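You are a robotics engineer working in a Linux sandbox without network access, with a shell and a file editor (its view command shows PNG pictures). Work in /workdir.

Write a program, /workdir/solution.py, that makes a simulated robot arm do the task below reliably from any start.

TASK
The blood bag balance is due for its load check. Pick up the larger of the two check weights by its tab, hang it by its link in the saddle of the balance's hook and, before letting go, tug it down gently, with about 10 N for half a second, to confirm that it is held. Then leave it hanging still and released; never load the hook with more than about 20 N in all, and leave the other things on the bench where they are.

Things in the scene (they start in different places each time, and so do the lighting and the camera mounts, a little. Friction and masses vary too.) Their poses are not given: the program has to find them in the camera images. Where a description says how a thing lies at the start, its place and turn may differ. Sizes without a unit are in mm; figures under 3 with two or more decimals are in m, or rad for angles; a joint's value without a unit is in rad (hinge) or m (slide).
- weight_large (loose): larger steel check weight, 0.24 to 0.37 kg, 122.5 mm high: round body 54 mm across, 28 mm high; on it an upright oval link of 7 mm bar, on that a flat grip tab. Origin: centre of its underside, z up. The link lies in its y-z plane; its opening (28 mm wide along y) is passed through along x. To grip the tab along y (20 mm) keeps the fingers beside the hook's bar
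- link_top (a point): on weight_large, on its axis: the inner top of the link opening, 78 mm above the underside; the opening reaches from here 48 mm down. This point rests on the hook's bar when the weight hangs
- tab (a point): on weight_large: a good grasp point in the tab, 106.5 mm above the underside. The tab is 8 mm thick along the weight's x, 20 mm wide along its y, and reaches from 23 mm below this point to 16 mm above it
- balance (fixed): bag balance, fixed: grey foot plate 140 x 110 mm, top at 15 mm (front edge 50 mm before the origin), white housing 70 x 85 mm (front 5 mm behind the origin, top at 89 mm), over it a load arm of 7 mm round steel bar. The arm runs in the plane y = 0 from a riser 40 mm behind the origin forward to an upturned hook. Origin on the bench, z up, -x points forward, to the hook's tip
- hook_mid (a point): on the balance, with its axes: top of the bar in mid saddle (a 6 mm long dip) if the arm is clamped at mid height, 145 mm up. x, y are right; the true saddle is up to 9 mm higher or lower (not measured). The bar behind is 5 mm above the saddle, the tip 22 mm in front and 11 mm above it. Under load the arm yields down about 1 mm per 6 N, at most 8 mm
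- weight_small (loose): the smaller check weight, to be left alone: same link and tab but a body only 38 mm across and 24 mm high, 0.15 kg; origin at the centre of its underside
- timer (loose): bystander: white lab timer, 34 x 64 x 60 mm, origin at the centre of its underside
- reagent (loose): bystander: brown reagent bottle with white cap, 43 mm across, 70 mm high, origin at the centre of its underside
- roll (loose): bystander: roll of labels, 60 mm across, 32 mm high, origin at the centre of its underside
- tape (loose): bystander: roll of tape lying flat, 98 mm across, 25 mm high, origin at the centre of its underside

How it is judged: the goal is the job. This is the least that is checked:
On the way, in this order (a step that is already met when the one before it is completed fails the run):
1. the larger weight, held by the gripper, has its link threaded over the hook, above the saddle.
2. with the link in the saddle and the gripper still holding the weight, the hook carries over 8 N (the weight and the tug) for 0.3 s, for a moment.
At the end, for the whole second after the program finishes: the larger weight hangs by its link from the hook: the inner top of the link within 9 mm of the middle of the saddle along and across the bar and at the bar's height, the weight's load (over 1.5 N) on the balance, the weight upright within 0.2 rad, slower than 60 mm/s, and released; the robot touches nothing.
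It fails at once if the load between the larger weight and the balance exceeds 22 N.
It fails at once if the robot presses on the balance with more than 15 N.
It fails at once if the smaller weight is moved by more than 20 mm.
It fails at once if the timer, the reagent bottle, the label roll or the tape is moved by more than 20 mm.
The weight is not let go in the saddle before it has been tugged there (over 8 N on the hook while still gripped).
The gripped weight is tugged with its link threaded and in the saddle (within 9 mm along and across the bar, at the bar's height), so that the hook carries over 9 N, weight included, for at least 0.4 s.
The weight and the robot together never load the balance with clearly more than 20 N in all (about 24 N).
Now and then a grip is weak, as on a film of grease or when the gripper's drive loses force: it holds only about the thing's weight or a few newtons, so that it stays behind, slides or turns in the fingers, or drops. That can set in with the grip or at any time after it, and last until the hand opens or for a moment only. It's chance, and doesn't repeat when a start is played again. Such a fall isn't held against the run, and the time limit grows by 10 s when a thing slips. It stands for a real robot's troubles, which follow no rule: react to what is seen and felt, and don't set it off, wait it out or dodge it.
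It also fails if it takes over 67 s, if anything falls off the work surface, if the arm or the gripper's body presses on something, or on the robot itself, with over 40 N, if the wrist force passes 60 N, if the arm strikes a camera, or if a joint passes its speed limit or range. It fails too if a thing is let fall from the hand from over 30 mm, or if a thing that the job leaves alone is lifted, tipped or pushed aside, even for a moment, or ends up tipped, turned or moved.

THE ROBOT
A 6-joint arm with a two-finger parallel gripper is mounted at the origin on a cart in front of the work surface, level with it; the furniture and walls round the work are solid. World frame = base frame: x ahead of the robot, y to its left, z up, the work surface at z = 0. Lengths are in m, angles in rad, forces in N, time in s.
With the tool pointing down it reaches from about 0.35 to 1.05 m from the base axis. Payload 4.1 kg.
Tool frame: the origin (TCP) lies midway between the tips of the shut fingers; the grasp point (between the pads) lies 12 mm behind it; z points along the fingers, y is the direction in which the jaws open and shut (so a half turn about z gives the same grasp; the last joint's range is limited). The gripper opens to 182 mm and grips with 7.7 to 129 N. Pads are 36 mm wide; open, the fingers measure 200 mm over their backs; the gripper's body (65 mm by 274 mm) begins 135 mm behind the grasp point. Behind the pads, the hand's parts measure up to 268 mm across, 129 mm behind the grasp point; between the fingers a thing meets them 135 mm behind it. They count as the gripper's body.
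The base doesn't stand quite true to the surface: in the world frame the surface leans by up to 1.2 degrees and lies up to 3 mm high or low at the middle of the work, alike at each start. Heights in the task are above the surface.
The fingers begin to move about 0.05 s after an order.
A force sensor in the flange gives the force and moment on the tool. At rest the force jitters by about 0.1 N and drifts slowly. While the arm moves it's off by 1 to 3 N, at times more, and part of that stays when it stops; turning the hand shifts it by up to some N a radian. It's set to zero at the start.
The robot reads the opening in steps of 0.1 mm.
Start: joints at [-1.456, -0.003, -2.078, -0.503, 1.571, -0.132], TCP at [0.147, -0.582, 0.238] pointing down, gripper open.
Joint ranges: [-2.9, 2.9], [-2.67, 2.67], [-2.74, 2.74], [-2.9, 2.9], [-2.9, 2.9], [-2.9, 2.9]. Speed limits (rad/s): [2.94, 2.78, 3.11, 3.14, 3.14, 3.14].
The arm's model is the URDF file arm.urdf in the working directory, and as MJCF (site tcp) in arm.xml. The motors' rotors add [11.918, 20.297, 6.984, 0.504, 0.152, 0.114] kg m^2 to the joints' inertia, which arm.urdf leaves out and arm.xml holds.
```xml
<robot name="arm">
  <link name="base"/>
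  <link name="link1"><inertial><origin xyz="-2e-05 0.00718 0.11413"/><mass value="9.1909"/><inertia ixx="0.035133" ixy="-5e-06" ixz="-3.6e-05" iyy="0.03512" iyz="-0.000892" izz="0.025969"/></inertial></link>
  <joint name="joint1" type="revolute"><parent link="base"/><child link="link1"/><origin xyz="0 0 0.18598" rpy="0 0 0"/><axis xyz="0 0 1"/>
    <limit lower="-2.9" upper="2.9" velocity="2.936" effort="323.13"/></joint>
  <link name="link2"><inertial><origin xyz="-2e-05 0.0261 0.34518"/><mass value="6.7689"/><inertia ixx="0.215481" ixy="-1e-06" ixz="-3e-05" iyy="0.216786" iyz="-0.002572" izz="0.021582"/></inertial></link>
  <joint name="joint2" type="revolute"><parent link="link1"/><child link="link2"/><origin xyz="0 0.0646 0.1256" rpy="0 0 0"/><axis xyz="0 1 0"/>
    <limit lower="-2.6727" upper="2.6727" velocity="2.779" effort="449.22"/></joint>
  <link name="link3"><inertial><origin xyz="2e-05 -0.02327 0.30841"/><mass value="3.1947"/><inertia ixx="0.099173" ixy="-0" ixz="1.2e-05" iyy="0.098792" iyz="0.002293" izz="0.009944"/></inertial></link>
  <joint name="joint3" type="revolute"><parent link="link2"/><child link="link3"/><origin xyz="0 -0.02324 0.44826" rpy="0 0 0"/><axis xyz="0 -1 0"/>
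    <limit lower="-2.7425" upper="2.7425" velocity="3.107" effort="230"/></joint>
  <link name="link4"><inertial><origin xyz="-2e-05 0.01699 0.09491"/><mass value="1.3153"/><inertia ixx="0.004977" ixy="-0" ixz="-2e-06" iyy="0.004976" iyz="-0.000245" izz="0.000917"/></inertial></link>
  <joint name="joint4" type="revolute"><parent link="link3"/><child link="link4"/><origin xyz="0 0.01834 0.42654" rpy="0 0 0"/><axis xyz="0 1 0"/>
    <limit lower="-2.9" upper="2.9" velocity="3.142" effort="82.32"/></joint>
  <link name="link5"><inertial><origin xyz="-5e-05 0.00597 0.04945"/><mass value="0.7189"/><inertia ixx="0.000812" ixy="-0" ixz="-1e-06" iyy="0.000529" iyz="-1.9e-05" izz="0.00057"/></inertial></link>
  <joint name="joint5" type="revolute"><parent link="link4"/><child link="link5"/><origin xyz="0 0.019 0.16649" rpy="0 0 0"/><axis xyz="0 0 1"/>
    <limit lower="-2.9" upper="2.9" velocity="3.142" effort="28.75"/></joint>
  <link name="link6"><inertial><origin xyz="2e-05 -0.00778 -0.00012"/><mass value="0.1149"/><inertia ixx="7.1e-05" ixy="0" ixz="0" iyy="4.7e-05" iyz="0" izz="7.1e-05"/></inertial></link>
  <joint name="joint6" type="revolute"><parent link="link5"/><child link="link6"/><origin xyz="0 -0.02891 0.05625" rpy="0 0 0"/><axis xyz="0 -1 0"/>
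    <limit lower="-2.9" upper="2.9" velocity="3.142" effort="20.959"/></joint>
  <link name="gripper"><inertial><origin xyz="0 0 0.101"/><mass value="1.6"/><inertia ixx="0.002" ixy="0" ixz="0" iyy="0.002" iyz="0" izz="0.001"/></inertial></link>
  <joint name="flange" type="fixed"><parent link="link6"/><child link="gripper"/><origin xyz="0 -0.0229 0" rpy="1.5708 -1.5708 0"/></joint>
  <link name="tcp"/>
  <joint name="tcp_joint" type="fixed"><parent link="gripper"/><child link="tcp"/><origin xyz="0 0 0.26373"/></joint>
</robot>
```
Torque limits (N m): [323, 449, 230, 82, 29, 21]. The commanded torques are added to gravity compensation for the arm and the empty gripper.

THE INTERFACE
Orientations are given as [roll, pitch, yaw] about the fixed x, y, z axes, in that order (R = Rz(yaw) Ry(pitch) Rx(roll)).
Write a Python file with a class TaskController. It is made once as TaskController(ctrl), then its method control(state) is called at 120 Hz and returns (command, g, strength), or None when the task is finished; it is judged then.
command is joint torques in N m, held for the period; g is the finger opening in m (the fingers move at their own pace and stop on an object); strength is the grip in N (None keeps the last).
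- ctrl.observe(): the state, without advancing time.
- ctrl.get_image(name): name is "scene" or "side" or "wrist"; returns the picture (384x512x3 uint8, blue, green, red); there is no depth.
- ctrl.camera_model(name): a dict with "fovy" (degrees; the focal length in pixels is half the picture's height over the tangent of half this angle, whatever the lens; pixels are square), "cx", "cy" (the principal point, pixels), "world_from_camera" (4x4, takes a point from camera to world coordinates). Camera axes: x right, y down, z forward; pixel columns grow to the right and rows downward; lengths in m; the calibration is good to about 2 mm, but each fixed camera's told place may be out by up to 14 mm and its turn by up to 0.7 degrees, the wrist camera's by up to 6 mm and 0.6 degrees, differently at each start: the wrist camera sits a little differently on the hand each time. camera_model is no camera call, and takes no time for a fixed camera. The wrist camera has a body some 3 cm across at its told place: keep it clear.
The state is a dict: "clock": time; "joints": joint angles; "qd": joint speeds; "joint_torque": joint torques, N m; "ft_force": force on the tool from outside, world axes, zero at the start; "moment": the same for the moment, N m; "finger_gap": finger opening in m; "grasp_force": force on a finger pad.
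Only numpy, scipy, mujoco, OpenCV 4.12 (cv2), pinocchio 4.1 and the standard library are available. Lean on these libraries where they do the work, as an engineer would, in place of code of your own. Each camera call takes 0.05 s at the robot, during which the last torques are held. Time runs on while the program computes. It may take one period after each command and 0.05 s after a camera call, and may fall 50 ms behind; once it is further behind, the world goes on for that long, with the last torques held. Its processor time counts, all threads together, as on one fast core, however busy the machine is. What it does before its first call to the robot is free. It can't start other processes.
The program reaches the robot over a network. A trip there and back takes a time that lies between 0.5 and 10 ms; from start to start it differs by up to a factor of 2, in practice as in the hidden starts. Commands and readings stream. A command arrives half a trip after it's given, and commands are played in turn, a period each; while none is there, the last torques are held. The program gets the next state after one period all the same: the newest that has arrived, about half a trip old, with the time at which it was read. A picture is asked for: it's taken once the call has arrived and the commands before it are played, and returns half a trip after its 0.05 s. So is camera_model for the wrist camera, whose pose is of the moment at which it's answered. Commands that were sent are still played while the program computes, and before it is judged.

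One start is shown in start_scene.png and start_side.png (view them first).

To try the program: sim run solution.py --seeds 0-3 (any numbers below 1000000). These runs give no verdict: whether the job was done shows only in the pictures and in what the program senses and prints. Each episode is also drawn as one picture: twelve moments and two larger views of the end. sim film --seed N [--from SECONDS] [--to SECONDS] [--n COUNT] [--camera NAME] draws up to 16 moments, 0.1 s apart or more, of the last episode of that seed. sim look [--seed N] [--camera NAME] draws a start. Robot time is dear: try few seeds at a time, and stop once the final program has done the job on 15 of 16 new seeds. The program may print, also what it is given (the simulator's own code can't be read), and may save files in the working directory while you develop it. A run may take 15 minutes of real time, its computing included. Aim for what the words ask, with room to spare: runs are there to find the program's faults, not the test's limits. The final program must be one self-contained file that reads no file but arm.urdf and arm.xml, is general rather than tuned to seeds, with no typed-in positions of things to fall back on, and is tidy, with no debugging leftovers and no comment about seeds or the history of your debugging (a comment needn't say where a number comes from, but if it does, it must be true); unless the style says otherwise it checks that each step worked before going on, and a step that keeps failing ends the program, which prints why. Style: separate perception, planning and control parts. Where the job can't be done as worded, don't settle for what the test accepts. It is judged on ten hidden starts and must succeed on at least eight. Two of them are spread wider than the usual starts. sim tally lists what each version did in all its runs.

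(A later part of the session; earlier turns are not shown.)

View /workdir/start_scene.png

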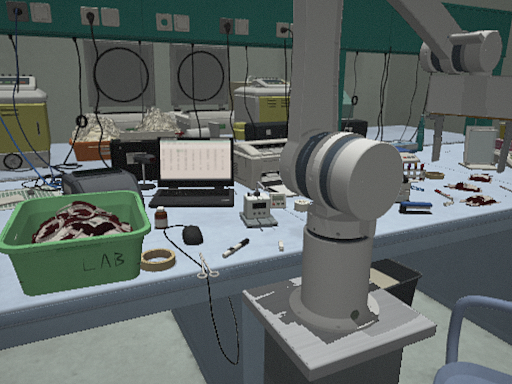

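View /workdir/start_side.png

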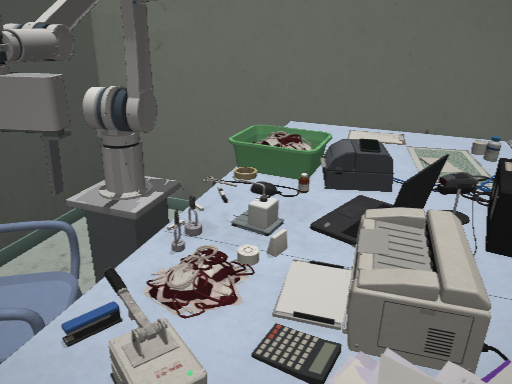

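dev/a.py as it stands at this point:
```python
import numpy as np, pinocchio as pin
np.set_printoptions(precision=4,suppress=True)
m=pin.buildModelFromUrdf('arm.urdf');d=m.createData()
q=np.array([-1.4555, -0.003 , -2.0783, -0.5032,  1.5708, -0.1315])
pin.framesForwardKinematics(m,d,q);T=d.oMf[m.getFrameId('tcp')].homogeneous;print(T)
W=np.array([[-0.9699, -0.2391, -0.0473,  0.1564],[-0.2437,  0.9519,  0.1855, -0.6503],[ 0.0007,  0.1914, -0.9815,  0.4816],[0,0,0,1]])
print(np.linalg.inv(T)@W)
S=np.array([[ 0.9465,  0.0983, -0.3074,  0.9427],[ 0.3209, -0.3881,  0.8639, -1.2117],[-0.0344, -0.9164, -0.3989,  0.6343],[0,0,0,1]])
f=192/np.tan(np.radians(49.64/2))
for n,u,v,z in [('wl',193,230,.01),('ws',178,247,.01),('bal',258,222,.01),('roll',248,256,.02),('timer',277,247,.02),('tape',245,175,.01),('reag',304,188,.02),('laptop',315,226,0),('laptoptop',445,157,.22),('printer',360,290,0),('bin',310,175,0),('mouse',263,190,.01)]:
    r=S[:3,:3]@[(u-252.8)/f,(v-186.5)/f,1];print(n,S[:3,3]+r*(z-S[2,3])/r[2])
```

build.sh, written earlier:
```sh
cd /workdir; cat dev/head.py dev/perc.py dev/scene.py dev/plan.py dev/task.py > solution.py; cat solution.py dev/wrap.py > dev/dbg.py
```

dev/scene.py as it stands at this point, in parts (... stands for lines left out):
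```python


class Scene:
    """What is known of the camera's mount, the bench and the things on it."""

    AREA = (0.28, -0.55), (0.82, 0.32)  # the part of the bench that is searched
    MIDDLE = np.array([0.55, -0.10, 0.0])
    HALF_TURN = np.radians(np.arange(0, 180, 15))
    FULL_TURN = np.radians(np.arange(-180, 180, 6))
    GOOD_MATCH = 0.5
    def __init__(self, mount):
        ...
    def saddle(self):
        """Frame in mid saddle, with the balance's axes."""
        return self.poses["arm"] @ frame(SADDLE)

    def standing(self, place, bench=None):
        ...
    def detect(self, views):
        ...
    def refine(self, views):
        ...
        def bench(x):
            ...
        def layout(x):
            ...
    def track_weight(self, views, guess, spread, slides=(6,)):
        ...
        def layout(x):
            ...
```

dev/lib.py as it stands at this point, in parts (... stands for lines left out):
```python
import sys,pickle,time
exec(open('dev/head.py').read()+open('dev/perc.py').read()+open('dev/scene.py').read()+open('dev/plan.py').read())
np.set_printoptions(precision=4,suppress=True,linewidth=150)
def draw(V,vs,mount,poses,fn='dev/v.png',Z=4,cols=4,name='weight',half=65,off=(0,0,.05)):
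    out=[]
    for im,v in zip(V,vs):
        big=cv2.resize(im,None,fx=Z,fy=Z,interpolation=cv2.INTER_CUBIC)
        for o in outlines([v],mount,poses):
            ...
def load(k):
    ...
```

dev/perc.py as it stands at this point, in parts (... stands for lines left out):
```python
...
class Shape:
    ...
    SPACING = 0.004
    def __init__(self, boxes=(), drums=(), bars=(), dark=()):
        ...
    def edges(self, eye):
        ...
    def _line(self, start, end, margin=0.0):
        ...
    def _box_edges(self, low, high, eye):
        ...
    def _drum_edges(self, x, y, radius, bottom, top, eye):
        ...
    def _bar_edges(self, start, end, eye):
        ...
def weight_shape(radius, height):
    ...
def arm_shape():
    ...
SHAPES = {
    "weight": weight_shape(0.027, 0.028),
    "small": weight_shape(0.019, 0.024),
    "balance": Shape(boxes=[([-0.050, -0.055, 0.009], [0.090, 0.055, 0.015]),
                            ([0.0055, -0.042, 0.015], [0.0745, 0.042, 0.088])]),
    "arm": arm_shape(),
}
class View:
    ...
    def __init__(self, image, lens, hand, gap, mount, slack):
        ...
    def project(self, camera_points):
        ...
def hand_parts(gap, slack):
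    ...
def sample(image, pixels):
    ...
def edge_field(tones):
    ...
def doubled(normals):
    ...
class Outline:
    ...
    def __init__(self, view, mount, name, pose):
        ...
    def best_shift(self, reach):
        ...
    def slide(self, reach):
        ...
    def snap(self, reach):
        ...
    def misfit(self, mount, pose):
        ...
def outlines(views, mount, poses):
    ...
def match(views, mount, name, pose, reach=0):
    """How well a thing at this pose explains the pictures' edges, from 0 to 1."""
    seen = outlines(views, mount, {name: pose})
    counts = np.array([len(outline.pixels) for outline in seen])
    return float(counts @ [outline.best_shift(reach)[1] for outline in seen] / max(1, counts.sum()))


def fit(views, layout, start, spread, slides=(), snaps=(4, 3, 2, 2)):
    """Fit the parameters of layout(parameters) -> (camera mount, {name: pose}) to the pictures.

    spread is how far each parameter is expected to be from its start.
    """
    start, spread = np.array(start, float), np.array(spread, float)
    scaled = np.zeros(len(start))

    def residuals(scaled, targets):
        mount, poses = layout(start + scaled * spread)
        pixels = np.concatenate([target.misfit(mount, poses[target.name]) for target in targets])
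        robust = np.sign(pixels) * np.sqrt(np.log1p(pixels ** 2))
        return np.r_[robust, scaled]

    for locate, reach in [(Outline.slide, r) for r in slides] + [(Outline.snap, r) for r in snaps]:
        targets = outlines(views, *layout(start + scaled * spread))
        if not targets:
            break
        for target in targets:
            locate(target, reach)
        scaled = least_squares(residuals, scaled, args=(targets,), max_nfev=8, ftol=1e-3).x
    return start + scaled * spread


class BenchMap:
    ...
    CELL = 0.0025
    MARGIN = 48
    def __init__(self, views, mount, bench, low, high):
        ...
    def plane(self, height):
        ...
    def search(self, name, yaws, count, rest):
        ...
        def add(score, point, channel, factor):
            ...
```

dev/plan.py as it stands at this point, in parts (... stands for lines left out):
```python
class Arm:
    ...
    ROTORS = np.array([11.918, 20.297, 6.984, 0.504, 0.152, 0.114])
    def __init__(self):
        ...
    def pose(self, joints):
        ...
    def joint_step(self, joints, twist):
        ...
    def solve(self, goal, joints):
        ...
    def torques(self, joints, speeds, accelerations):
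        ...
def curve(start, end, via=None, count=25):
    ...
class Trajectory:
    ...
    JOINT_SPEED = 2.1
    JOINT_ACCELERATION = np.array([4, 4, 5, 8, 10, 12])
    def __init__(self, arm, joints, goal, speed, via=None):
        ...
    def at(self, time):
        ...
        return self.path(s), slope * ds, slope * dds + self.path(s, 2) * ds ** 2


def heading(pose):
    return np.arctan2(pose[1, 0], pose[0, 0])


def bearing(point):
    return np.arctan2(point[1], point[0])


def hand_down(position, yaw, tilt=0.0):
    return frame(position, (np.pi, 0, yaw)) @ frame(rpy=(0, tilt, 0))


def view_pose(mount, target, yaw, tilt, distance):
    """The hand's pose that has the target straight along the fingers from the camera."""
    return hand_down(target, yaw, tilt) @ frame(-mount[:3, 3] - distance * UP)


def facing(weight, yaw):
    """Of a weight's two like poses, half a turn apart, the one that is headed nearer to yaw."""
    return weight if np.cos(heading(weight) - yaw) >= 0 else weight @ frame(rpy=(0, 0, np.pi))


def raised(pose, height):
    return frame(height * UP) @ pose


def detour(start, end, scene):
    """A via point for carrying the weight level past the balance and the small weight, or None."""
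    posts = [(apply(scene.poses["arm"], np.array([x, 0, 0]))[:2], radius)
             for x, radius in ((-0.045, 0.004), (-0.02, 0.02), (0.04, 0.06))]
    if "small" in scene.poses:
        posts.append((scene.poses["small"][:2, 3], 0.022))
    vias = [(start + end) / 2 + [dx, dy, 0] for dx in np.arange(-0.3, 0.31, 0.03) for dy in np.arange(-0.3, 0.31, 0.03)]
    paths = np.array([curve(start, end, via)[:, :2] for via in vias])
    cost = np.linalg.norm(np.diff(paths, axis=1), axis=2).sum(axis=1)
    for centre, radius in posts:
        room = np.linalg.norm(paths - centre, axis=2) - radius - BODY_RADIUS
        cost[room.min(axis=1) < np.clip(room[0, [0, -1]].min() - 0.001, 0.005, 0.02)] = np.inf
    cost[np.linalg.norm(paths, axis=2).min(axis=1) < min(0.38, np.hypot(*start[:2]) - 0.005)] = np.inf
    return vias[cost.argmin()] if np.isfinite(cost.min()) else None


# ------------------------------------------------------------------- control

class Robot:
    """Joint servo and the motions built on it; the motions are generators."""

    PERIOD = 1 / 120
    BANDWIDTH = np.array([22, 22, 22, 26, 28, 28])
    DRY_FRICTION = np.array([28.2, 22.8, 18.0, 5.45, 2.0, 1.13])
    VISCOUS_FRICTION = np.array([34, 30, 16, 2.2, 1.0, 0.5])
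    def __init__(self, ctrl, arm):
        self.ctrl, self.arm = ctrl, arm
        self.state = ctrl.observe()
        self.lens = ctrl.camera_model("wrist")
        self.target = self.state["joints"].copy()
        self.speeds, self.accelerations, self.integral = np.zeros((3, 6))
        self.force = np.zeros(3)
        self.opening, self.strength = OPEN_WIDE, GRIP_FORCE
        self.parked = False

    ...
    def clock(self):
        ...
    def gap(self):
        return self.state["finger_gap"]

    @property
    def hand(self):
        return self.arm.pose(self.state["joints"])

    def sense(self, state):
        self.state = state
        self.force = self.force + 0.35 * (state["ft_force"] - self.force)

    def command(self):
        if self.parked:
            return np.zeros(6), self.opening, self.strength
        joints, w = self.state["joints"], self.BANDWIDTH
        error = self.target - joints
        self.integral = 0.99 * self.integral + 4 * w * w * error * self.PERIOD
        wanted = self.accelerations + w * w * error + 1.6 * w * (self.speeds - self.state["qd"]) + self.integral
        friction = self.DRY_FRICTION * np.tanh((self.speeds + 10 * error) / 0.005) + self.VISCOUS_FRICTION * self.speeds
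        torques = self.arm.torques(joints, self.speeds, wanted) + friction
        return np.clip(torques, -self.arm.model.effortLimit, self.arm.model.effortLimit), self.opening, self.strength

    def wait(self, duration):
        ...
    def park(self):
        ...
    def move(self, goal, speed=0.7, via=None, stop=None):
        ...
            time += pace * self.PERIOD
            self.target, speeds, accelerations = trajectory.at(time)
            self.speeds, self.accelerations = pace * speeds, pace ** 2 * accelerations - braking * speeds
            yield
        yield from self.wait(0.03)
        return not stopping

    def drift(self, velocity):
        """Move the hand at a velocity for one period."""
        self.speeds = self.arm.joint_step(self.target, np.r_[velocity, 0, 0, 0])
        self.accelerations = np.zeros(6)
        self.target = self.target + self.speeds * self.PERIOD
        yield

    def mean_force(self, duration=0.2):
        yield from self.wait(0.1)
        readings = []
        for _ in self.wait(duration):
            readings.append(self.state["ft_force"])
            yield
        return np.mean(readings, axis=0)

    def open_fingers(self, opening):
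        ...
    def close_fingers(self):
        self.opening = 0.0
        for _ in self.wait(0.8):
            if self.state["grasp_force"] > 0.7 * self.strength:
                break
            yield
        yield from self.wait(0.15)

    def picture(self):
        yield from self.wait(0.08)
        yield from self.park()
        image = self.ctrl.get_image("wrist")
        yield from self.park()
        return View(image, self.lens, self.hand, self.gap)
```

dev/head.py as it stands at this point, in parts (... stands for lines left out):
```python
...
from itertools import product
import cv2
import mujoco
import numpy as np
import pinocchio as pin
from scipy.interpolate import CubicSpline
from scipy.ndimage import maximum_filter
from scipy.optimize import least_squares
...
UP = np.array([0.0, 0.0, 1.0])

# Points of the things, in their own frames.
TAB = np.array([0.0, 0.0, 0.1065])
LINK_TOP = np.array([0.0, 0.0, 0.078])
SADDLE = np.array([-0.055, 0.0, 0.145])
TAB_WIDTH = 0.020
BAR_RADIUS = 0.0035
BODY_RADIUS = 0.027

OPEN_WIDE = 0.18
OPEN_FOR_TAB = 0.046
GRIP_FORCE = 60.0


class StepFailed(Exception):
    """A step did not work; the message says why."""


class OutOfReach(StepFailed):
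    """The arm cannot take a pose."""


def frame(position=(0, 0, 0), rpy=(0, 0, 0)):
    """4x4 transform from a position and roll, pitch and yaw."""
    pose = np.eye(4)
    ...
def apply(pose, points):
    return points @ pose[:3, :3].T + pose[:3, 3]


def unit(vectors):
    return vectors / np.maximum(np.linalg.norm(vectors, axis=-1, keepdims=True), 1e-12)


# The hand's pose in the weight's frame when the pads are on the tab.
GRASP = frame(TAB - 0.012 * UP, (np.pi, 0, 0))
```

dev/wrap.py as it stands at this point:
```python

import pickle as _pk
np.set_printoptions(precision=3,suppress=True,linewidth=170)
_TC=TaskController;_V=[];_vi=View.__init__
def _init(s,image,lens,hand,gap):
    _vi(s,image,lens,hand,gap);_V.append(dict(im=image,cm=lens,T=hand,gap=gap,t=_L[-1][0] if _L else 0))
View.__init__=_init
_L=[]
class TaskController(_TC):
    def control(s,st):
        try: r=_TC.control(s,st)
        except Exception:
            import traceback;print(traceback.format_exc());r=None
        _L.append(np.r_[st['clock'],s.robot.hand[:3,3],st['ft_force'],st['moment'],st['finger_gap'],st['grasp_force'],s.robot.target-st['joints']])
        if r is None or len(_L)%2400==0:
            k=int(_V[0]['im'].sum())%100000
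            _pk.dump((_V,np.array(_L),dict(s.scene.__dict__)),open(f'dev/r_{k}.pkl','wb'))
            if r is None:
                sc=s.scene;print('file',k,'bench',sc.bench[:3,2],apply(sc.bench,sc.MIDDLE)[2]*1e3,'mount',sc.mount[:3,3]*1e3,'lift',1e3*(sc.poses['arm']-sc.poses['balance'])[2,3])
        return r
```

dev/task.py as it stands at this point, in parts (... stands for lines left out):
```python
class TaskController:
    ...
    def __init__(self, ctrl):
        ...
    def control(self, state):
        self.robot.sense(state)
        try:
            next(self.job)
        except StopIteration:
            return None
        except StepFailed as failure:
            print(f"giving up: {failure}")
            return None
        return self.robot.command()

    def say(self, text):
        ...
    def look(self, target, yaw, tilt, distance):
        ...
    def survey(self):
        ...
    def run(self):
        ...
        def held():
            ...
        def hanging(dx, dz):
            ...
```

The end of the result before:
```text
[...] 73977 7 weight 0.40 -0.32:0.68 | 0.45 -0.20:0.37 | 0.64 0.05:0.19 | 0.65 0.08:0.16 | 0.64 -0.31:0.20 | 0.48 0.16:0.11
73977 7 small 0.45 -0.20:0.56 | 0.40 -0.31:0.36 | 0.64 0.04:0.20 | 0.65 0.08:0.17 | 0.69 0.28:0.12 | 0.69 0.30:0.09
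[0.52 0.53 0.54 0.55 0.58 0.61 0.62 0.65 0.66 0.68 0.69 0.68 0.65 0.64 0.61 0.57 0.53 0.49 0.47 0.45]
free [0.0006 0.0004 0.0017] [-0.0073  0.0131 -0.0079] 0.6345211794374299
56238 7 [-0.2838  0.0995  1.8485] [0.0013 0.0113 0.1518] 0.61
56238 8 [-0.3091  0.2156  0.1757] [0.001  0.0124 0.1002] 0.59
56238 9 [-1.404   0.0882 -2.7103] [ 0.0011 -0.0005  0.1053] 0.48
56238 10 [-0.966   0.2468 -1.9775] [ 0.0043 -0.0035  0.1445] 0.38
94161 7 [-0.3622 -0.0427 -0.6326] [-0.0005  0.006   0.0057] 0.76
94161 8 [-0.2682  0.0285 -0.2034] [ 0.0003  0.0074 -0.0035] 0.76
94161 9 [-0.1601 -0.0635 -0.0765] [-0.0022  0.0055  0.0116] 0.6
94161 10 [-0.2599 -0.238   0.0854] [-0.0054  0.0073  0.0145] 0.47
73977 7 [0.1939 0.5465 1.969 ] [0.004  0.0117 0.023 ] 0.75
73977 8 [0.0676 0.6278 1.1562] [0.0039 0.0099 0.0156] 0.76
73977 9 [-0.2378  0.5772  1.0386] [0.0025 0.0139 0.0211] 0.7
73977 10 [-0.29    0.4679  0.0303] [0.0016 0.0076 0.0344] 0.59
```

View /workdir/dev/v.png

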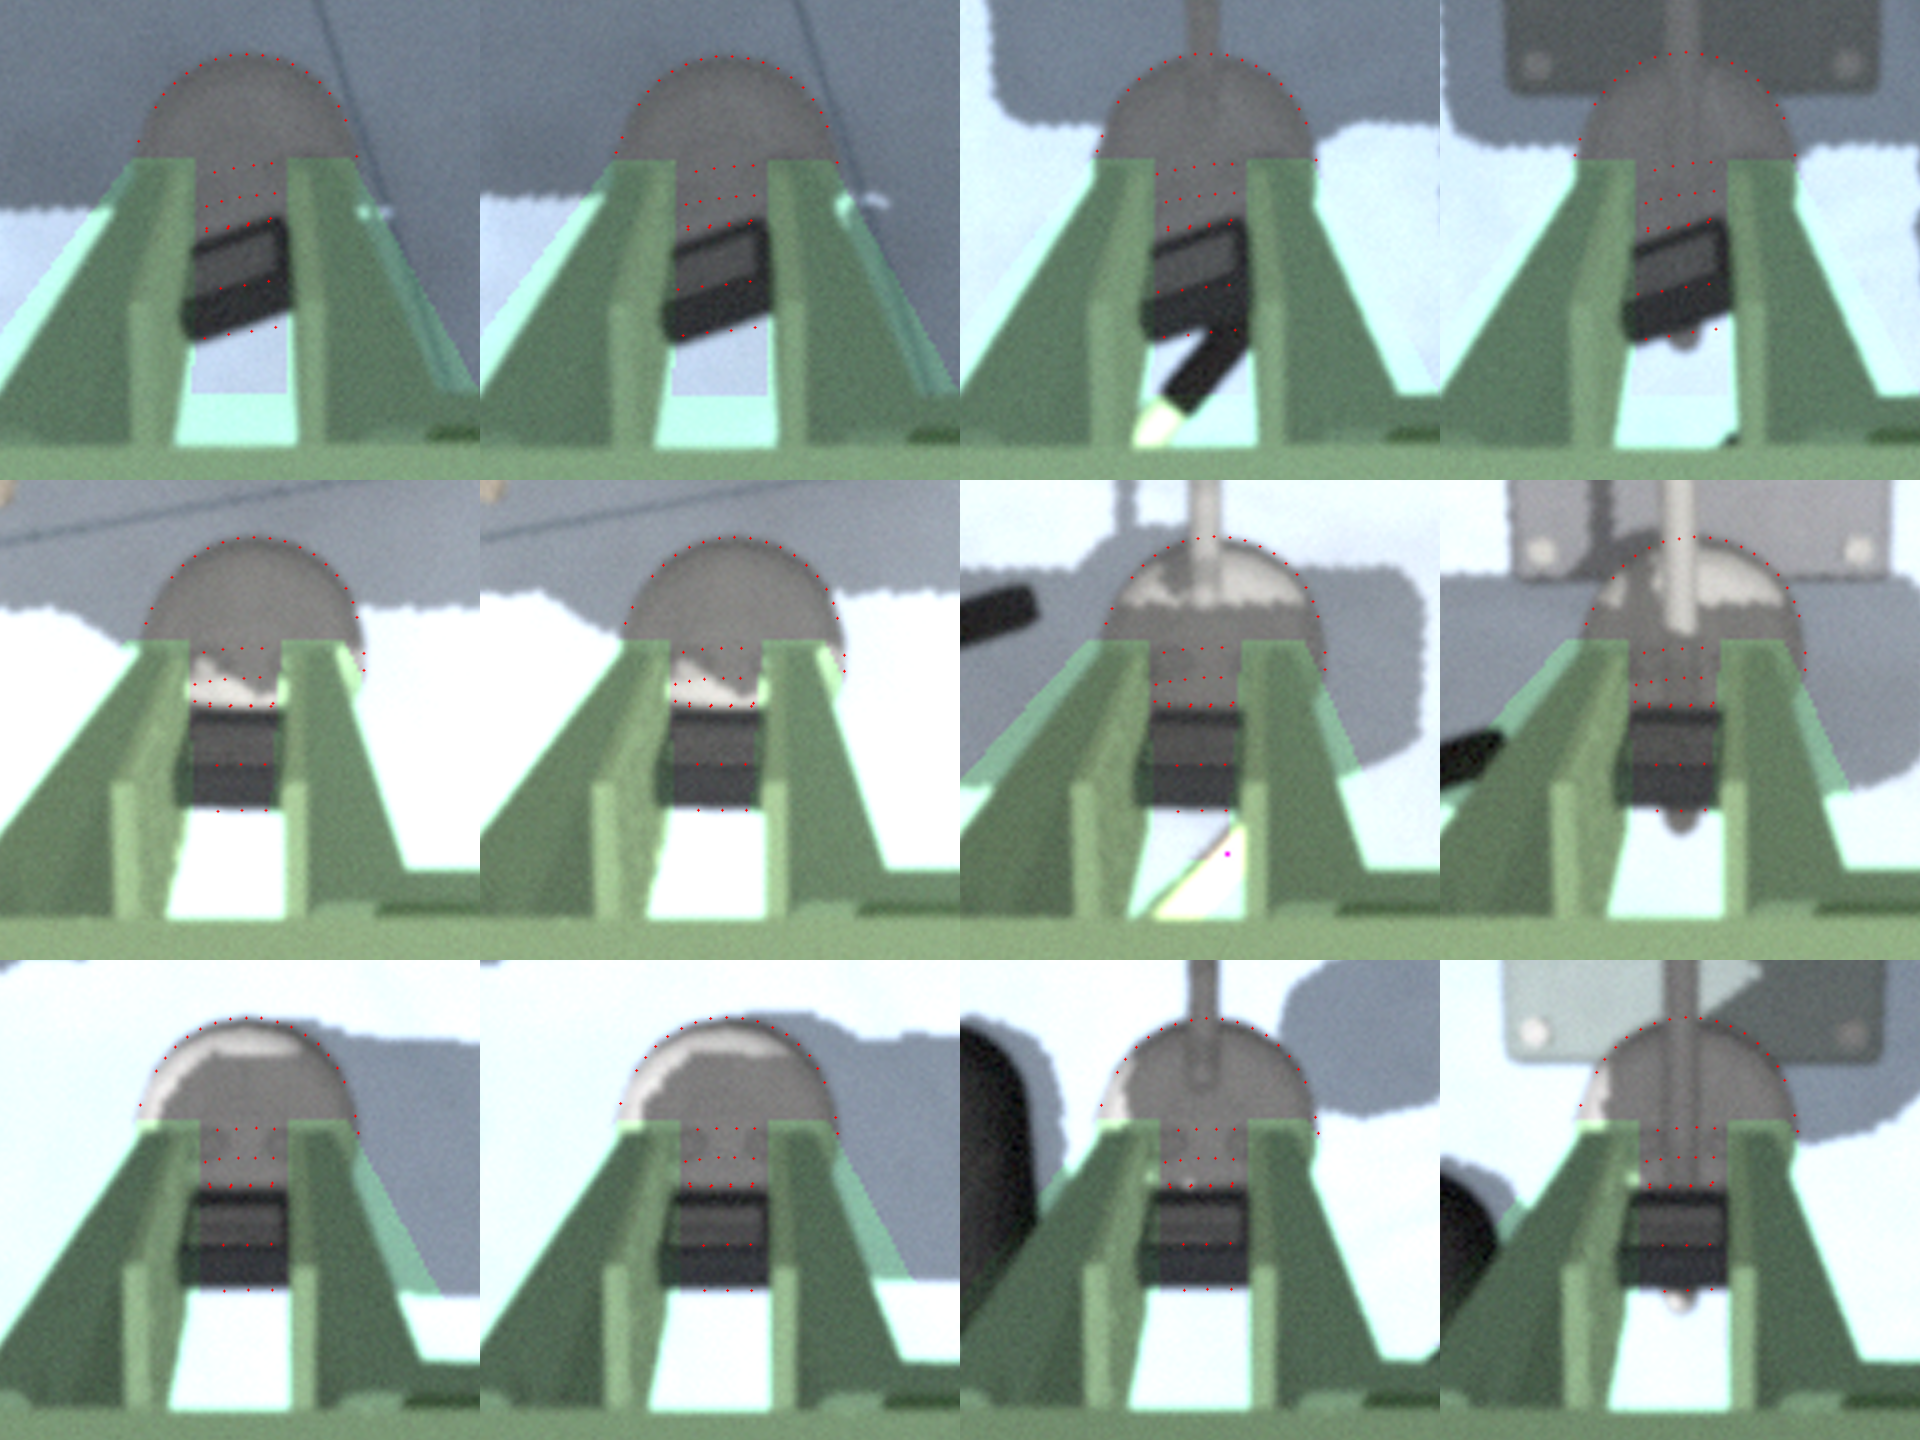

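```bash
cd /workdir && cat > dev/scene.py <<'E'


class Scene:
    """What is known of the camera's mount, the bench and the things on it."""

    AREA = (0.28, -0.55), (0.82, 0.32)  # the part of the bench that is searched
    MIDDLE = np.array([0.55, -0.10, 0.0])
    HALF_TURN = np.radians(np.arange(0, 180, 15))
    FULL_TURN = np.radians(np.arange(-180, 180, 6))
    LEAST_MATCH = {"balance": 0.58, "arm": 0.45, "weight": 0.45, "small": 0.42}

    def __init__(self, mount):
        self.mount, self.slack = mount, 0.005
        self.bench = np.eye(4)
        self.poses = {}

    @property
    def saddle(self):
        """Frame in mid saddle, with the balance's axes."""
        return self.poses["arm"] @ frame(SADDLE)

    def find(self, views, names):
        """Search the bench for upright things, in this order; returns the names of those not found."""
        bench_map = BenchMap(views, self.mount, self.bench, *self.AREA)
        for name in names:
            self.poses.pop(name, None)
        for name in names:
            places = bench_map.search(name, self.FULL_TURN if name == "balance" else self.HALF_TURN, 4, np.eye(4))
            guesses = [self.bench @ frame((x, y, 0), (0, 0, yaw)) for x, y, yaw in places]
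            guesses = [guess for guess in guesses
                       if all(np.linalg.norm((guess - pose)[:2, 3]) > 0.035 for pose in self.poses.values())]
            if name != "balance":
                guesses = [guess @ frame(rpy=(0, 0, yaw)) for guess in guesses for yaw in self.HALF_TURN]
            scores = [match(views, self.mount, name, guess, 3) for guess in guesses]
            if guesses and max(scores) > self.LEAST_MATCH[name]:
                self.poses[name] = guesses[np.argmax(scores)]
        return [name for name in names if name not in self.poses]

    def refine(self, views, slides):
        """Fit the mount, the bench, the things and the arm's height together."""
        on_bench = {name: np.linalg.solve(self.bench, pose) for name, pose in self.poses.items()}
        on_bench.setdefault("arm", on_bench["balance"])
        names = [name for name in on_bench if name != "arm"]

        def bench(x):
            return self.bench @ frame(self.MIDDLE + x[6] * UP, (x[7], x[8], 0)) @ frame(-self.MIDDLE)

        def layout(x):
            surface = bench(x)
            moves = {name: frame(move[:3], move[3] * UP) for name, move in zip(names, x[10:].reshape(-1, 4))}
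            moves["arm"] = moves["balance"] @ frame(x[9] * UP)
            return self.mount @ frame(x[:3], x[3:6]), {n: surface @ on_bench[n] @ moves[n] for n in moves}

        spread = [0.003] * 3 + [0.005] * 3 + [0.003, 0.012, 0.012, 0.006] + [0.02, 0.02, 0.001, 0.2] * len(names)
        x = fit(views, layout, spread, slides)
        self.bench, (self.mount, self.poses), self.slack = bench(x), layout(x), 0.001

    def confirms(self, views, name):
        score = match(views, self.mount, name, self.poses[name], 1)
        if name == "weight" and score < match(views, self.mount, "small", self.poses[name] @ frame(0.002 * UP), 2):
            return False
        return score > self.LEAST_MATCH[name]

    def track(self, views, guesses, spread, slides=()):
        """The weight's best pose near any of the guesses, and its match; spread is about the link's top."""
        def fitted(guess):
            def layout(x):
                return self.mount, {"weight": guess @ frame(LINK_TOP + x[:3], x[3:]) @ frame(-LINK_TOP)}

            pose = layout(fit(views, layout, spread, slides))[1]["weight"]
            return pose, match(views, self.mount, "weight", pose)

        return max(map(fitted, guesses), key=lambda result: result[1])

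    def weight_in_hand(self, view, expected):
        """The pose of the gripped weight, which may have slid or turned in the fingers, or None."""
        spread = [0.002, 0.001, 0.004, 0.01, 0.08, 0.1]
        pose, score = self.track([view], [expected], spread)
        if score < 0.6:
            guesses = [expected @ frame(TAB - slide * UP, (0, turn, 0)) @ frame(-TAB)
                       for slide in (-0.008, 0, 0.008, 0.016, 0.024) for turn in (-0.1, 0, 0.1)]
            other, other_score = self.track([view], guesses, spread)
            if other_score > score + 0.08:
                pose, score = other, other_score
        return pose if score > 0.3 else None

    def weight_on_hook(self, views):
        """The pose of the weight if it hangs on the balance's arm, or None."""
        guesses = [self.saddle @ frame((x, 0, z), (0, 0, yaw)) @ frame(-LINK_TOP)
                   for x, z in ((-0.010, 0.002), (0, 0), (0.012, 0.005), (0.024, 0.005))
                   for yaw in np.arange(-0.75, 0.8, 0.25)]
        guesses.sort(key=lambda guess: -match(views, self.mount, "weight", guess, 2))
        pose, score = self.track(views, guesses[:3], [0.005, 0.003, 0.002, 0.05, 0.05, 0.15], slides=(3,))
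        return pose if score > 0.35 else None

    def weight_on_bench(self, views):
        """The pose of the weight if it stands on the bench, or None."""
        if self.find(views, ["weight"]):
            return None
        spread = [0.005, 0.005, 0.003, 0.03, 0.03, 0.15]
        self.poses["weight"], _ = self.track(views, [self.poses["weight"]], spread, slides=(3,))
        return self.poses["weight"] if self.confirms(views, "weight") else None
E
python - <<'E'
s=open('dev/perc.py').read()
s=s.replace("def fit(views, layout, start, spread, slides=(), snaps=(4, 3, 2, 2)):","def fit(views, layout, spread, slides, snaps=(4, 3, 2, 2)):")
s=s.replace("spread is how far each parameter is expected to be from its start.","spread is how far each parameter is expected to be from zero. slides and snaps are the\n    search ranges, in pixels, of the passes with whole outlines and with single points.")
s=s.replace('''    start, spread = np.array(start, float), np.array(spread, float)
    scaled = np.zeros(len(start))
''','''    scaled = np.zeros(len(spread))
''').replace("start + scaled * spread","scaled * spread")
open('dev/perc.py','w').write(s)

s=open('dev/plan.py').read()
a=s.index('def view_pose');b=s.index('def facing')
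s=s[:a]+'''def view_pose(mount, target, yaw, tilt, distance):
    """The hand's pose that has the target straight along the fingers from the camera, clear of the things."""
    pose = hand_down(target, yaw, tilt) @ frame(-mount[:3, 3] - distance * UP)
    return pose @ frame(-max(0, VIEW_HEIGHT - pose[2, 3]) / np.cos(tilt) * UP)


'''+s[b:]
a=s.index('def detour');b=s.index('# ------------------------------------------------------------------- control')
s=s[:a]+'''def choose_grip(weight, scene):
    """The hand's pose in the weight's frame and the opening: mid-pad, unless the fingers need room."""
    obstacles = [apply(scene.poses["arm"], curve(*bar, count=8)) for bar in SHAPES["arm"].bars]
    if "small" in scene.poses:
        obstacles.append(apply(scene.poses["small"], curve(0.08 * UP, 0.12 * UP)))

    def room(option):
        grip, opening = option
        x, y, z = apply(np.linalg.inv(weight @ grip), np.vstack(obstacles)).T
        outside = [abs(x) - 0.018, np.maximum(TAB_WIDTH / 2 - abs(y), abs(y) - opening / 2 - 0.014), z]
        return min(0.009, np.linalg.norm(np.maximum(outside, 0), axis=0).min())

    return max(((frame((shift, 0, 0)) @ GRASP, opening)
                for shift in (0, -0.006, 0.006, -0.012, 0.012) for opening in (OPEN_FOR_TAB, 0.030)), key=room)


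def staging_offset(scene):
    """Where along the bar, from the saddle, the link waits in front of the tip."""
    if "small" in scene.poses:
        small = apply(np.linalg.inv(scene.saddle), scene.poses["small"][:3, 3])
        if np.hypot(small[0] + 0.048, small[1]) < 0.06:
            return -0.034
    return -0.048


def detour(start, end, scene):
    """A via point for carrying the weight level, round the balance and the small weight, or None."""
    if "small" not in scene.poses:
        return None
    posts = [(apply(scene.poses["balance"], np.array([x, y, 0]))[:2], radius) for x, y, radius in (
        (-0.073, 0, 0.035), (-0.04, 0, 0.05), (0.04, 0, 0.10), (-0.04, -0.045, 0.045), (-0.04, 0.045, 0.045))]
    posts += [(scene.poses["small"][:2, 3], 0.072), (np.zeros(2), 0.38)]
    steps = np.linspace(-0.3, 0.3, 21)
    vias = [(start + end) / 2 + [dx, dy, 0] for dx, dy in product(steps, steps)]
    paths = np.array([curve(start, end, via)[:, :2] for via in vias])
    cost = np.linalg.norm(np.diff(paths, axis=1), axis=2).sum(axis=1)
    for centre, radius in posts:
        distance = np.linalg.norm(paths - centre, axis=2)
        cost[distance.min(axis=1) < min(radius, distance[0, [0, -1]].min() - 0.002)] = np.inf
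    return vias[cost.argmin()] if cost.min() < np.linalg.norm(end - start) + 0.15 else None


'''+s[b:]
s=s.replace('''    def picture(self):''','''    def picture(self, mount, slack):''').replace("View(image, self.lens, self.hand, self.gap)","View(image, self.lens, self.hand, self.gap, mount, slack)")
s=s.replace('''    def sense(self''','''    @property
    def pinching(self):
        """The fingers are apart by about the tab's width."""
        return abs(self.gap - TAB_WIDTH) < 0.004

    @property
    def gripping(self):
        return self.pinching and self.state["grasp_force"] > 0.5 * GRIP_FORCE

    def sense(self''')
s=s.replace("self.opening, self.strength = OPEN_WIDE, GRIP_FORCE","self.opening = OPEN_WIDE").replace("self.strength","GRIP_FORCE")
s=s.replace('''    def drift(self, velocity):
        """Move the hand at a velocity for one period."""
''','''    def comply(self, excess, gain):
        """For one period, give way to a force: with gain (m/s per N) up and down, gently sideways."""
        sideways = 0.001 * np.sign(excess[:2]) * np.clip(np.abs(excess[:2]) - 0.8, 0, 4)
        velocity = np.r_[sideways, np.clip(gain * excess[2], -0.008, 0.012)]
''')
s=s.replace('''    def mean_force(self''','''    def bump(self, limit):
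        """A stop condition for move: the force has changed by more than limit since now."""
        start = self.force
        return lambda: np.linalg.norm(self.force - start) > limit

    def mean_force(self''')
open('dev/plan.py','w').write(s)
s=open('dev/head.py').read()
s=s.replace("BODY_RADIUS = 0.027\n","WEIGHT_LOAD = 3.0  # the larger weight's, to within 0.7 N\n").replace("GRIP_FORCE = 60.0\n","""GRIP_FORCE = 60.0
TUG_FORCE = 10.0
TUG_TIME = 0.5
VIEW_HEIGHT = 0.215  # the fingertips stay above this while looking
CARRY_HEIGHT = 0.185  # of the weight's underside, when it has to pass over things
THREAD_HEIGHT = 0.021  # of the link's top over the saddle, while it passes the tip
HOVER_HEIGHT = 0.006  # of the link's top over the saddle, before it is seated
""")
open('dev/head.py','w').write(s)
s=open('dev/wrap.py').read()
s=s.replace("def _init(s,image,lens,hand,gap):","def _init(s,image,lens,hand,gap,*a):").replace("_vi(s,image,lens,hand,gap)","_vi(s,image,lens,hand,gap,*a)")
s+='''
def _spy(cls,name,fmt):
    f=getattr(cls,name)
    def g(s,*a,**k):
        r=f(s,*a,**k);print('   [%.1f] %s'%(_L[-1][0],name),fmt(s,a,r));return r
    setattr(cls,name,g)
def _rel(ref,p):
    if p is None:return None
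    r=np.linalg.solve(ref,p);return np.round(1000*(apply(r,LINK_TOP)-LINK_TOP),1),np.round(pin.log3(r[:3,:3]),2)
_sc=[0];_tr=Scene.track
def _track(s,*a,**k):
    r=_tr(s,*a,**k);_sc[0]=round(r[1],2);return r
Scene.track=_track
_spy(Scene,'weight_in_hand',lambda s,a,r:(_rel(a[1],r),_sc[0],round(_L[-1][10],4),round(_L[-1][11],1)))
_spy(Scene,'weight_on_hook',lambda s,a,r:(_rel(s.saddle@frame(-LINK_TOP),r),_sc[0]))
_spy(Scene,'weight_on_bench',lambda s,a,r:(r if r is None else (r[:3,3],r[:3,2]),_sc[0]))
_spy(Scene,'refine',lambda s,a,r:{n:(np.r_[p[:2,3],heading(p)],round(match(a[0],s.mount,n,p,1),2)) for n,p in s.poses.items()} if len(a[1])==1 else '')
_tug=_TC.tug
def _t(s,free):
    n=len(_L);yield from _tug(s,free);L=np.array(_L[n:]);f=L[:,6]-free[2];z=s.hanging(0,0)[2,3];i=np.argmax(f>1.5)
    print('   tug: touch %.1f deepest %.1f peak %.1f N, >9N %.2f s, side'%((L[i,3]-z)*1e3,(L[:,3].min()-z)*1e3,f.max(),(f>9).sum()/120),L[-1,4:6]-free[:2],np.linalg.solve(s.hanging(0,0),s.robot.hand)[:2,3]*1e3,'min grip',round(L[:,11].min(),1))
_TC.tug=_t
'''
open('dev/wrap.py','w').write(s)
E
cat > dev/task.py <<'E'


# ---------------------------------------------------------------------- task

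class TaskController:
    """Runs the job step by step, and starts over from what it sees when a step fails."""

    ATTEMPTS = 4
    OVERVIEWS = (0.46, -0.25), (0.58, 0.0), (0.44, 0.02), (0.62, -0.25), (0.46, -0.42)

    def __init__(self, ctrl):
        self.robot = Robot(ctrl, Arm())
        self.scene = Scene(np.linalg.solve(self.robot.hand, self.robot.lens["world_from_camera"]))
        self.grip = GRASP  # the hand's pose in the weight's frame
        self.home = None  # where the weight stood at the start
        self.job = self.run()

    def control(self, state):
        self.robot.sense(state)
        try:
            next(self.job)
        except StopIteration:
            return None
        except StepFailed as failure:
            self.report(f"giving up: {failure}")
            return None
        return self.robot.command()

    def report(self, text):
        print(f"{self.robot.clock:.1f} s: {text}")

    def run(self):
        yield from self.survey()
        weight = self.home = self.scene.poses["weight"]
        for attempt in range(1, self.ATTEMPTS + 1):
            try:
                yield from self.hang(weight)
                self.report("done: the weight was tugged and hangs still in the saddle")
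                return
            except StepFailed as failure:
                self.report(f"attempt {attempt} failed: {failure}")
            last_seen = self.robot.hand[:3, 3]
            yield from self.free_hand()
            weight = yield from self.relocate(last_seen)
        raise StepFailed(f"no success in {self.ATTEMPTS} attempts")

    def hang(self, weight):
        yield from self.grasp(weight)
        if self.over_hook():
            yield from self.shift(raised(self.robot.hand, HOVER_HEIGHT + 0.002), 0.05)
            yield from self.shift(self.hanging(0, HOVER_HEIGHT), 0.05, bump=6)
        else:
            yield from self.lift()
            yield from self.carry(self.hanging(staging_offset(self.scene), THREAD_HEIGHT))
            yield from self.check_grip()
            yield from self.thread()
        free = yield from self.robot.mean_force()
        yield from self.check_over_saddle()
        yield from self.tug(free)
        yield from self.ease_off(free)
        yield from self.let_go()
        yield from self.check_hanging()

    # Looking

    def picture(self):
        return (yield from self.robot.picture(self.scene.mount, self.scene.slack))

    def look(self, *aims):
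        """One picture per (target, yaw, tilt, distance), from a steeper view if that one is out of reach."""
        views = []
        for target, yaw, tilt, distance in aims:
            for share in (1, 0.6, 0):
                goal = view_pose(self.scene.mount, target, yaw, share * tilt, distance)
                try:
                    yield from self.robot.move(goal, via=(self.robot.hand + goal)[:3, 3] / 2 + 0.05 * UP)
                except OutOfReach:
                    continue
                views.append((yield from self.picture()))
                break
        if not views:
            raise StepFailed("no view is within reach")
        return views

    def look_at_weight(self, place):
        target = np.r_[place[:2], 0.05]
        return (yield from self.look((target, bearing(target) - 1.0, 0.55, 0.40), (target, bearing(target), 0, 0.38)))

    def look_at_hook(self):
        target, yaw = self.scene.saddle[:3, 3] - 0.015 * UP, heading(self.hanging(0, 0))
        return (yield from self.look((target, yaw, 0, 0.36), (target, yaw + 1.0, 0.5, 0.42)))

    def survey(self):
        """Find the things from above, then fit them and the camera's mount in close views."""
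        scene, views = self.scene, []
        for x, y in self.OVERVIEWS:
            views += yield from self.look(((x, y, 0), 0, 0, 0.58))
            if len(views) > 1 and not scene.find(views, ["balance", "weight"]):
                break
        else:
            raise StepFailed("the balance or the larger weight is not to be seen")
        yield
        balance = scene.poses["balance"]
        target = apply(balance, np.array([-0.02, 0, 0.11]))
        yaw = heading(facing(balance, bearing(target)))
        views += yield from self.look((target, yaw + 1.5, 0.6, 0.40), (target, yaw, 0, 0.38),
                                      (target, yaw - 1.5, 0.6, 0.40))
        views += yield from self.look_at_weight(scene.poses["weight"][:3, 3])
        scene.refine(views, (14, 6))
        if "weight" in scene.find(views, ["weight", "small"]):
            raise StepFailed("the close views do not show the larger weight")
        scene.refine(views, (3,))
        yield
        for name in ("balance", "arm", "weight"):
            if not scene.confirms(views, name):
                raise StepFailed(f"the close views do not bear out the {name}'s pose")

    def relocate(self, place):
        """Find the weight again, on the hook or on the bench, after the hand had it at place."""
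        scene, views = self.scene, []
        if np.linalg.norm((place - scene.saddle[:3, 3])[:2]) < 0.035:
            views += yield from self.look_at_hook()
            weight = scene.weight_on_hook(views)
            if weight is not None:
                return weight
        raise_again = None
        for _ in range(2):
            views += yield from self.look_at_weight(place)
            weight = scene.weight_on_bench(views)
            if weight is not None:
                return weight
        raise StepFailed("the weight neither stands on the bench nor hangs on the hook")

    # Handling

    def hanging(self, along, above):
        """The hand's pose that has the link's top this far along the bar from the saddle, and above it."""
        saddle = self.scene.saddle
        link = saddle @ frame((along, 0, above))
        return facing(link, bearing(saddle[:3, 3])) @ frame(-LINK_TOP) @ self.grip

    def link_offset(self, weight=None):
        """The link's top in the saddle's frame; by default that of the gripped weight."""
        weight = self.robot.hand @ np.linalg.inv(self.grip) if weight is None else weight
        return apply(np.linalg.solve(self.scene.saddle, weight), LINK_TOP)

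    def over_hook(self):
        along, across, above = self.link_offset()
        return -0.03 < along < 0.06 and abs(across) < 0.012 and abs(above) < 0.03

    def shift(self, goal, speed, via=None, bump=12):
        """Move with the weight in hand, and stop if it is lost or meets something."""
        robot = self.robot
        bumped = robot.bump(bump)
        if not (yield from robot.move(goal, speed, via, lambda: bumped() or not robot.pinching)):
            raise StepFailed("the weight met something" if robot.pinching else "the weight slipped out of the fingers")

    def grasp(self, weight):
        robot = self.robot
        weight = facing(weight, (bearing(weight[:3, 3]) + heading(self.hanging(0, 0))) / 2)
        self.grip, robot.opening = choose_grip(weight, self.scene)
        goal = weight @ self.grip
        yield from robot.move(goal @ frame(-max(0.05, 0.19 - goal[2, 3]) * UP))
        yield from robot.open_fingers(robot.opening)
        if not (yield from robot.move(goal, 0.14, stop=robot.bump(6))):
            raise StepFailed("the fingers met something on the way to the tab")
        yield from robot.close_fingers()
        if not robot.gripping:
            raise StepFailed("no firm grip on the tab")

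    def check_grip(self):
        """The weight must still sit in the fingers as it was gripped."""
        view = yield from self.picture()
        expected = view.hand @ np.linalg.inv(self.grip)
        weight = self.scene.weight_in_hand(view, expected)
        if weight is None or not self.robot.gripping:
            raise StepFailed("the grip has become weak")
        if np.linalg.norm(apply(weight, LINK_TOP) - apply(expected, LINK_TOP)) > 0.005 or lean(weight) > 0.12:
            raise StepFailed("the weight has moved in the fingers")

    def lift(self):
        """Raise the weight to threading height, after drawing it out if it stands under the hook."""
        robot, staging = self.robot, staging_offset(self.scene)
        along, across, _ = self.link_offset()
        if staging < along < 0.03 and abs(across) < 0.05:
            yield from self.shift(raised(robot.hand, 0.006), 0.05)
            yield from self.shift(frame((staging - along) * self.scene.saddle[:3, 0]) @ robot.hand, 0.1)
        yield from self.shift(raised(robot.hand, (self.hanging(0, THREAD_HEIGHT) - robot.hand)[2, 3]), 0.2)
        yield from self.check_grip()

    def carry(self, goal):
        """Take the weight to goal round the other things, or over them if there is no way round."""
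        via = detour(self.robot.hand[:3, 3], goal[:3, 3], self.scene)
        if via is None:
            for pose in (self.robot.hand, goal):
                yield from self.shift(raised(pose, CARRY_HEIGHT + self.grip[2, 3] - pose[2, 3]), 0.25)
        yield from self.shift(goal, 0.25, via)

    def thread(self):
        corner = self.hanging(0, THREAD_HEIGHT + 0.003)[:3, 3]
        yield from self.shift(self.hanging(0, HOVER_HEIGHT), 0.07, corner, bump=5)

    def check_over_saddle(self):
        """The link must be over the saddle; it may already have slid down into it."""
        view = yield from self.picture()
        weight = self.scene.weight_in_hand(view, view.hand @ np.linalg.inv(self.grip))
        if not self.robot.pinching:
            raise StepFailed("the weight slipped out of the fingers")
        if weight is not None and np.abs(self.link_offset(weight)[:2]).max() > 0.006:
            raise StepFailed("the link is not over the saddle")

    def tug(self, free):
        """Seat the link and pull down; free is the force reading while the hand carries the weight.

        If the pads slide, the fingertips come to bear on the link's shoulders and the tug goes on.
        """
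        robot, wanted, held = self.robot, WEIGHT_LOAD + TUG_FORCE, 0.0
        deadline = robot.clock + 8
        while held < TUG_TIME:
            load, offset = robot.force - free, self.link_offset()
            if robot.gap < TAB_WIDTH / 2:
                raise StepFailed("the weight slipped out of the fingers")
            if offset[2] < -0.022 or np.abs(offset[:2]).max() > 0.008 or robot.clock > deadline:
                raise StepFailed("the hook does not take the tug")
            held = held + robot.PERIOD if load[2] > wanted - (2.5 if held else 1.2) else 0.0
            yield from robot.comply(load - wanted * UP, 0.001)

    def ease_off(self, free):
        """Rise until the hook carries just the weight."""
        robot = self.robot
        deadline = robot.clock + 2
        while (robot.force - free)[2] > WEIGHT_LOAD and robot.clock < deadline:
            yield from robot.comply(robot.force - free - (WEIGHT_LOAD - 1) * UP, 0.001)
        yield from robot.wait(0.1)

    def let_go(self):
        """Open the fingers and draw them off the tab."""
        robot = self.robot
        yield from robot.open_fingers(max(robot.gap + 0.012, 0.034))
        yield from robot.move(raised(robot.hand, max(0.06, VIEW_HEIGHT - robot.hand[2, 3])), 0.25)
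        robot.opening = OPEN_WIDE

    def check_hanging(self):
        weight = self.scene.weight_on_hook((yield from self.look_at_hook()))
        if weight is None or np.abs(self.link_offset(weight)).max() > 0.007 or lean(weight) > 0.15:
            raise StepFailed("the weight does not hang upright in the saddle")
        for _ in range(8):
            bodies = []
            for _ in range(3):
                view = yield from self.picture()
                bodies.append(self.scene.track([view], [weight], [1e-4] * 3 + [0.05, 0.05, 0.02])[0][:3, 3])
            if np.ptp(bodies, axis=0).max() < 0.003:
                return
        raise StepFailed("the weight keeps swinging")

    def free_hand(self):
        """After a failed step: stand the weight back where it came from if it is still held, and let go."""
        robot = self.robot
        if robot.opening == OPEN_WIDE:
            return
        if robot.opening == 0 and robot.pinching:
            try:
                yield from self.put_back()
            except StepFailed as failure:
                self.report(f"while putting the weight back: {failure}")
        yield from self.let_go()

    def put_back(self):
        robot, scene = self.robot, self.scene
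        home = facing(self.home, heading(robot.hand)) @ self.grip
        if self.link_offset()[2] < -0.04 and robot.hand[2, 3] < home[2, 3] + 0.012:
            return
        if self.over_hook():
            yield from self.shift(raised(robot.hand, THREAD_HEIGHT - self.link_offset()[2]), 0.05)
            yield from self.shift(self.hanging(staging_offset(scene), THREAD_HEIGHT), 0.06, bump=5)
        if np.linalg.norm((robot.hand - home)[:2, 3]) > 0.005:
            yield from self.carry(raised(home, (robot.hand - home)[2, 3]))
        yield from self.shift(raised(home, min(0.03, (robot.hand - home)[2, 3])), 0.25)
        yield from robot.move(raised(home, -0.002), 0.03, stop=robot.bump(5))
E
python - <<'E'
s=open('/workdir/dev/plan.py').read()
s=s.replace('''def bearing(''','''def lean(pose):
    return np.arccos(min(1.0, pose[2, 2]))


def bearing(''')
open('/workdir/dev/plan.py','w').write(s)
s=open('/workdir/dev/task.py').read()
s=s.replace('''        raise_again = None
        for _ in range(2):
            views += yield from self.look_at_weight(place)
            weight = scene.weight_on_bench(views)
            if weight is not None:
                return weight
''','''        views += yield from self.look_at_weight(place)
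        weight = scene.weight_on_bench(views)
        if weight is not None:
            return weight
''').replace('''            last_seen = self.robot.hand[:3, 3]
            yield from self.free_hand()
            weight = yield from self.relocate(last_seen)''','''            yield from self.free_hand()
            weight = yield from self.relocate(self.robot.hand[:3, 3])''')
open('/workdir/dev/task.py','w').write(s)
E
sh dev/build.sh; sim run dev/dbg.py --seeds 0,2,5,6 2>&1 || true
```

```text
seed 0: ran (31.15 s, 3.85 s of it while the program computed)
  peaks (forces smoothed over 0.04 s; joint_speed as a share of its limit): {'wrist_N': 9.93, 'joint_speed': 0.66}
  printed:
       [12.3] refine 
       [12.3] refine {'balance': (array([ 0.568, -0.006, -0.287]), 0.76), 'weight': (array([ 0.435, -0.211,  0.045]), 0.67), 'small': (array([ 0.48 , -0.112,  2.661]), 0.62), 'arm': (array([ 0.568, -0.006, -0.287]), 0.74)}
       [18.0] weight_in_hand ((array([ 0. ,  0.3, -1.3]), array([ 0.  ,  0.01, -0.06])), 0.64, np.float64(0.0194), np.float64(60.0))
       [20.1] weight_in_hand ((array([-0.2,  0.2, -0.6]), array([ 0.  ,  0.01, -0.08])), 0.58, np.float64(0.0194), np.float64(60.0))
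       [22.5] weight_in_hand ((array([-0.1,  0.5, -0.3]), array([0.  , 0.02, 0.02])), 0.51, np.float64(0.0194), np.float64(60.0))
       tug: touch 6.1 deepest -3.2 peak 13.7 N, >9N 0.74 s, side [-0.863  0.117] [ 0.309 -0.135] min grip 60.0
       [29.1] weight_on_hook ((array([ 0.2,  0.2, -2.6]), array([ 0.01, -0.  , -0.06])), 0.48)
    29.9 s: done: the weight was tugged and hangs still in the saddle
    file 73090 bench [0.006 0.011 1.   ] -0.8529699181726741 mount [  73.429    4.421 -243.18 ] lift 5.916657221450192
seed 2: ran (32.58 s, 3.73 s of it while the program computed)
  peaks (forces smoothed over 0.04 s; joint_speed as a share of its limit): {'wrist_N': 10.46, 'joint_speed': 0.67}
  printed:
       [12.5] refine 
       [12.5] refine {'balance': (array([ 0.61 ,  0.059, -0.24 ]), 0.79), 'weight': (array([ 0.397, -0.317, -0.003]), 0.78), 'small': (array([ 0.448, -0.203, -0.653]), 0.6), 'arm': (array([ 0.61 ,  0.059, -0.24 ]), 0.72)}
       [18.5] weight_in_hand ((array([-0.4,  0.2,  0.4]), array([ 0.  ,  0.01, -0.01])), 0.74, np.float64(0.0194), np.float64(60.0))
       [22.1] weight_in_hand ((array([-0.5,  0.3,  0.6]), array([0.  , 0.02, 0.01])), 0.67, np.float64(0.0194), np.float64(60.0))
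       [24.0] weight_in_hand ((array([-0.3,  0. ,  0.9]), array([ 0.  ,  0.01, -0.  ])), 0.61, np.float64(0.0194), np.float64(60.0))
       tug: touch -3.3 deepest -5.6 peak 13.1 N, >9N 0.81 s, side [-0.399 -0.274] [ 0.147 -0.238] min grip 60.0
       [30.5] weight_on_hook ((array([0.2, 0.1, 0.1]), array([-0.  ,  0.  , -0.01])), 0.6)
    31.3 s: done: the weight was tugged and hangs still in the saddle
    file 40801 bench [0.006 0.009 1.   ] -1.8362209272245225 mount [  74.513    7.061 -247.043] lift -3.8773727496736603
seed 5: ran (31.29 s, 4.0 s of it while the program computed)
  peaks (forces smoothed over 0.04 s; joint_speed as a share of its limit): {'wrist_N': 9.89, 'joint_speed': 0.67}
  printed:
       [12.3] refine 
       [12.3] refine {'balance': (array([ 0.547, -0.086, -0.117]), 0.83), 'weight': (array([ 0.506, -0.26 , -1.722]), 0.77), 'small': (array([ 0.378, -0.274,  2.706]), 0.74), 'arm': (array([ 0.547, -0.086, -0.117]), 0.73)}
       [19.0] weight_in_hand ((array([ 0.4, -0.1, -1.4]), array([-0.  ,  0.  , -0.01])), 0.75, np.float64(0.0194), np.float64(60.0))
       [20.7] weight_in_hand ((array([ 0.1,  0. , -0.6]), array([-0.  ,  0.  , -0.01])), 0.68, np.float64(0.0194), np.float64(60.0))
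       [22.7] weight_in_hand ((array([ 0.4,  0. , -1. ]), array([-0.,  0., -0.])), 0.55, np.float64(0.0194), np.float64(60.0))
       tug: touch -2.5 deepest -4.9 peak 13.5 N, >9N 0.82 s, side [-0.534 -0.358] [0.116 0.158] min grip 60.0
       [29.2] weight_on_hook ((array([ 0.8, -0.1, -0.5]), array([-0.  , -0.  , -0.11])), 0.57)
    30.0 s: done: the weight was tugged and hangs still in the saddle
    file 32996 bench [0.005 0.008 1.   ] -1.7249725206973974 mount [  65.106    6.114 -245.697] lift -4.225844128786715
seed 6: ran (31.22 s, 3.94 s of it while the program computed)
  peaks (forces smoothed over 0.04 s; joint_speed as a share of its limit): {'wrist_N': 9.09, 'joint_speed': 0.67}
  printed:
       [12.3] refine 
       [12.3] refine {'balance': (array([ 0.534,  0.05 , -0.058]), 0.82), 'weight': (array([ 0.508, -0.069,  1.74 ]), 0.75), 'small': (array([ 0.447, -0.354,  0.427]), 0.58), 'arm': (array([ 0.534,  0.05 , -0.058]), 0.74)}
       [19.1] weight_in_hand ((array([ 0.3,  0.4, -0.7]), array([0.  , 0.01, 0.01])), 0.78, np.float64(0.0194), np.float64(60.0))
       [20.5] weight_in_hand ((array([ 0.2,  0.3, -1.3]), array([ 0.  ,  0.01, -0.  ])), 0.68, np.float64(0.0194), np.float64(60.0))
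       [22.5] weight_in_hand ((array([ 0.4,  0.2, -0. ]), array([0.  , 0.01, 0.01])), 0.56, np.float64(0.0194), np.float64(60.0))
       tug: touch 6.0 deepest -4.8 peak 13.3 N, >9N 0.80 s, side [ 0.034 -0.025] [0.332 0.025] min grip 60.0
       [29.2] weight_on_hook ((array([ 0.4,  0.1, -0.6]), array([ 0.  , -0.01, -0.  ])), 0.54)
    29.9 s: done: the weight was tugged and hangs still in the saddle
    file 21567 bench [0.009 0.013 1.   ] -2.1964667570705867 mount [  68.4      5.026 -238.79 ] lift 3.4247302522413423
seed 0 drawn, picture: /workdir/pics/film_11_0.png
seed 2 drawn, picture: /workdir/pics/film_11_2.png
seed 5 drawn, picture: /workdir/pics/film_11_5.png
seed 6 drawn, picture: /workdir/pics/film_11_6.png
4 run
```

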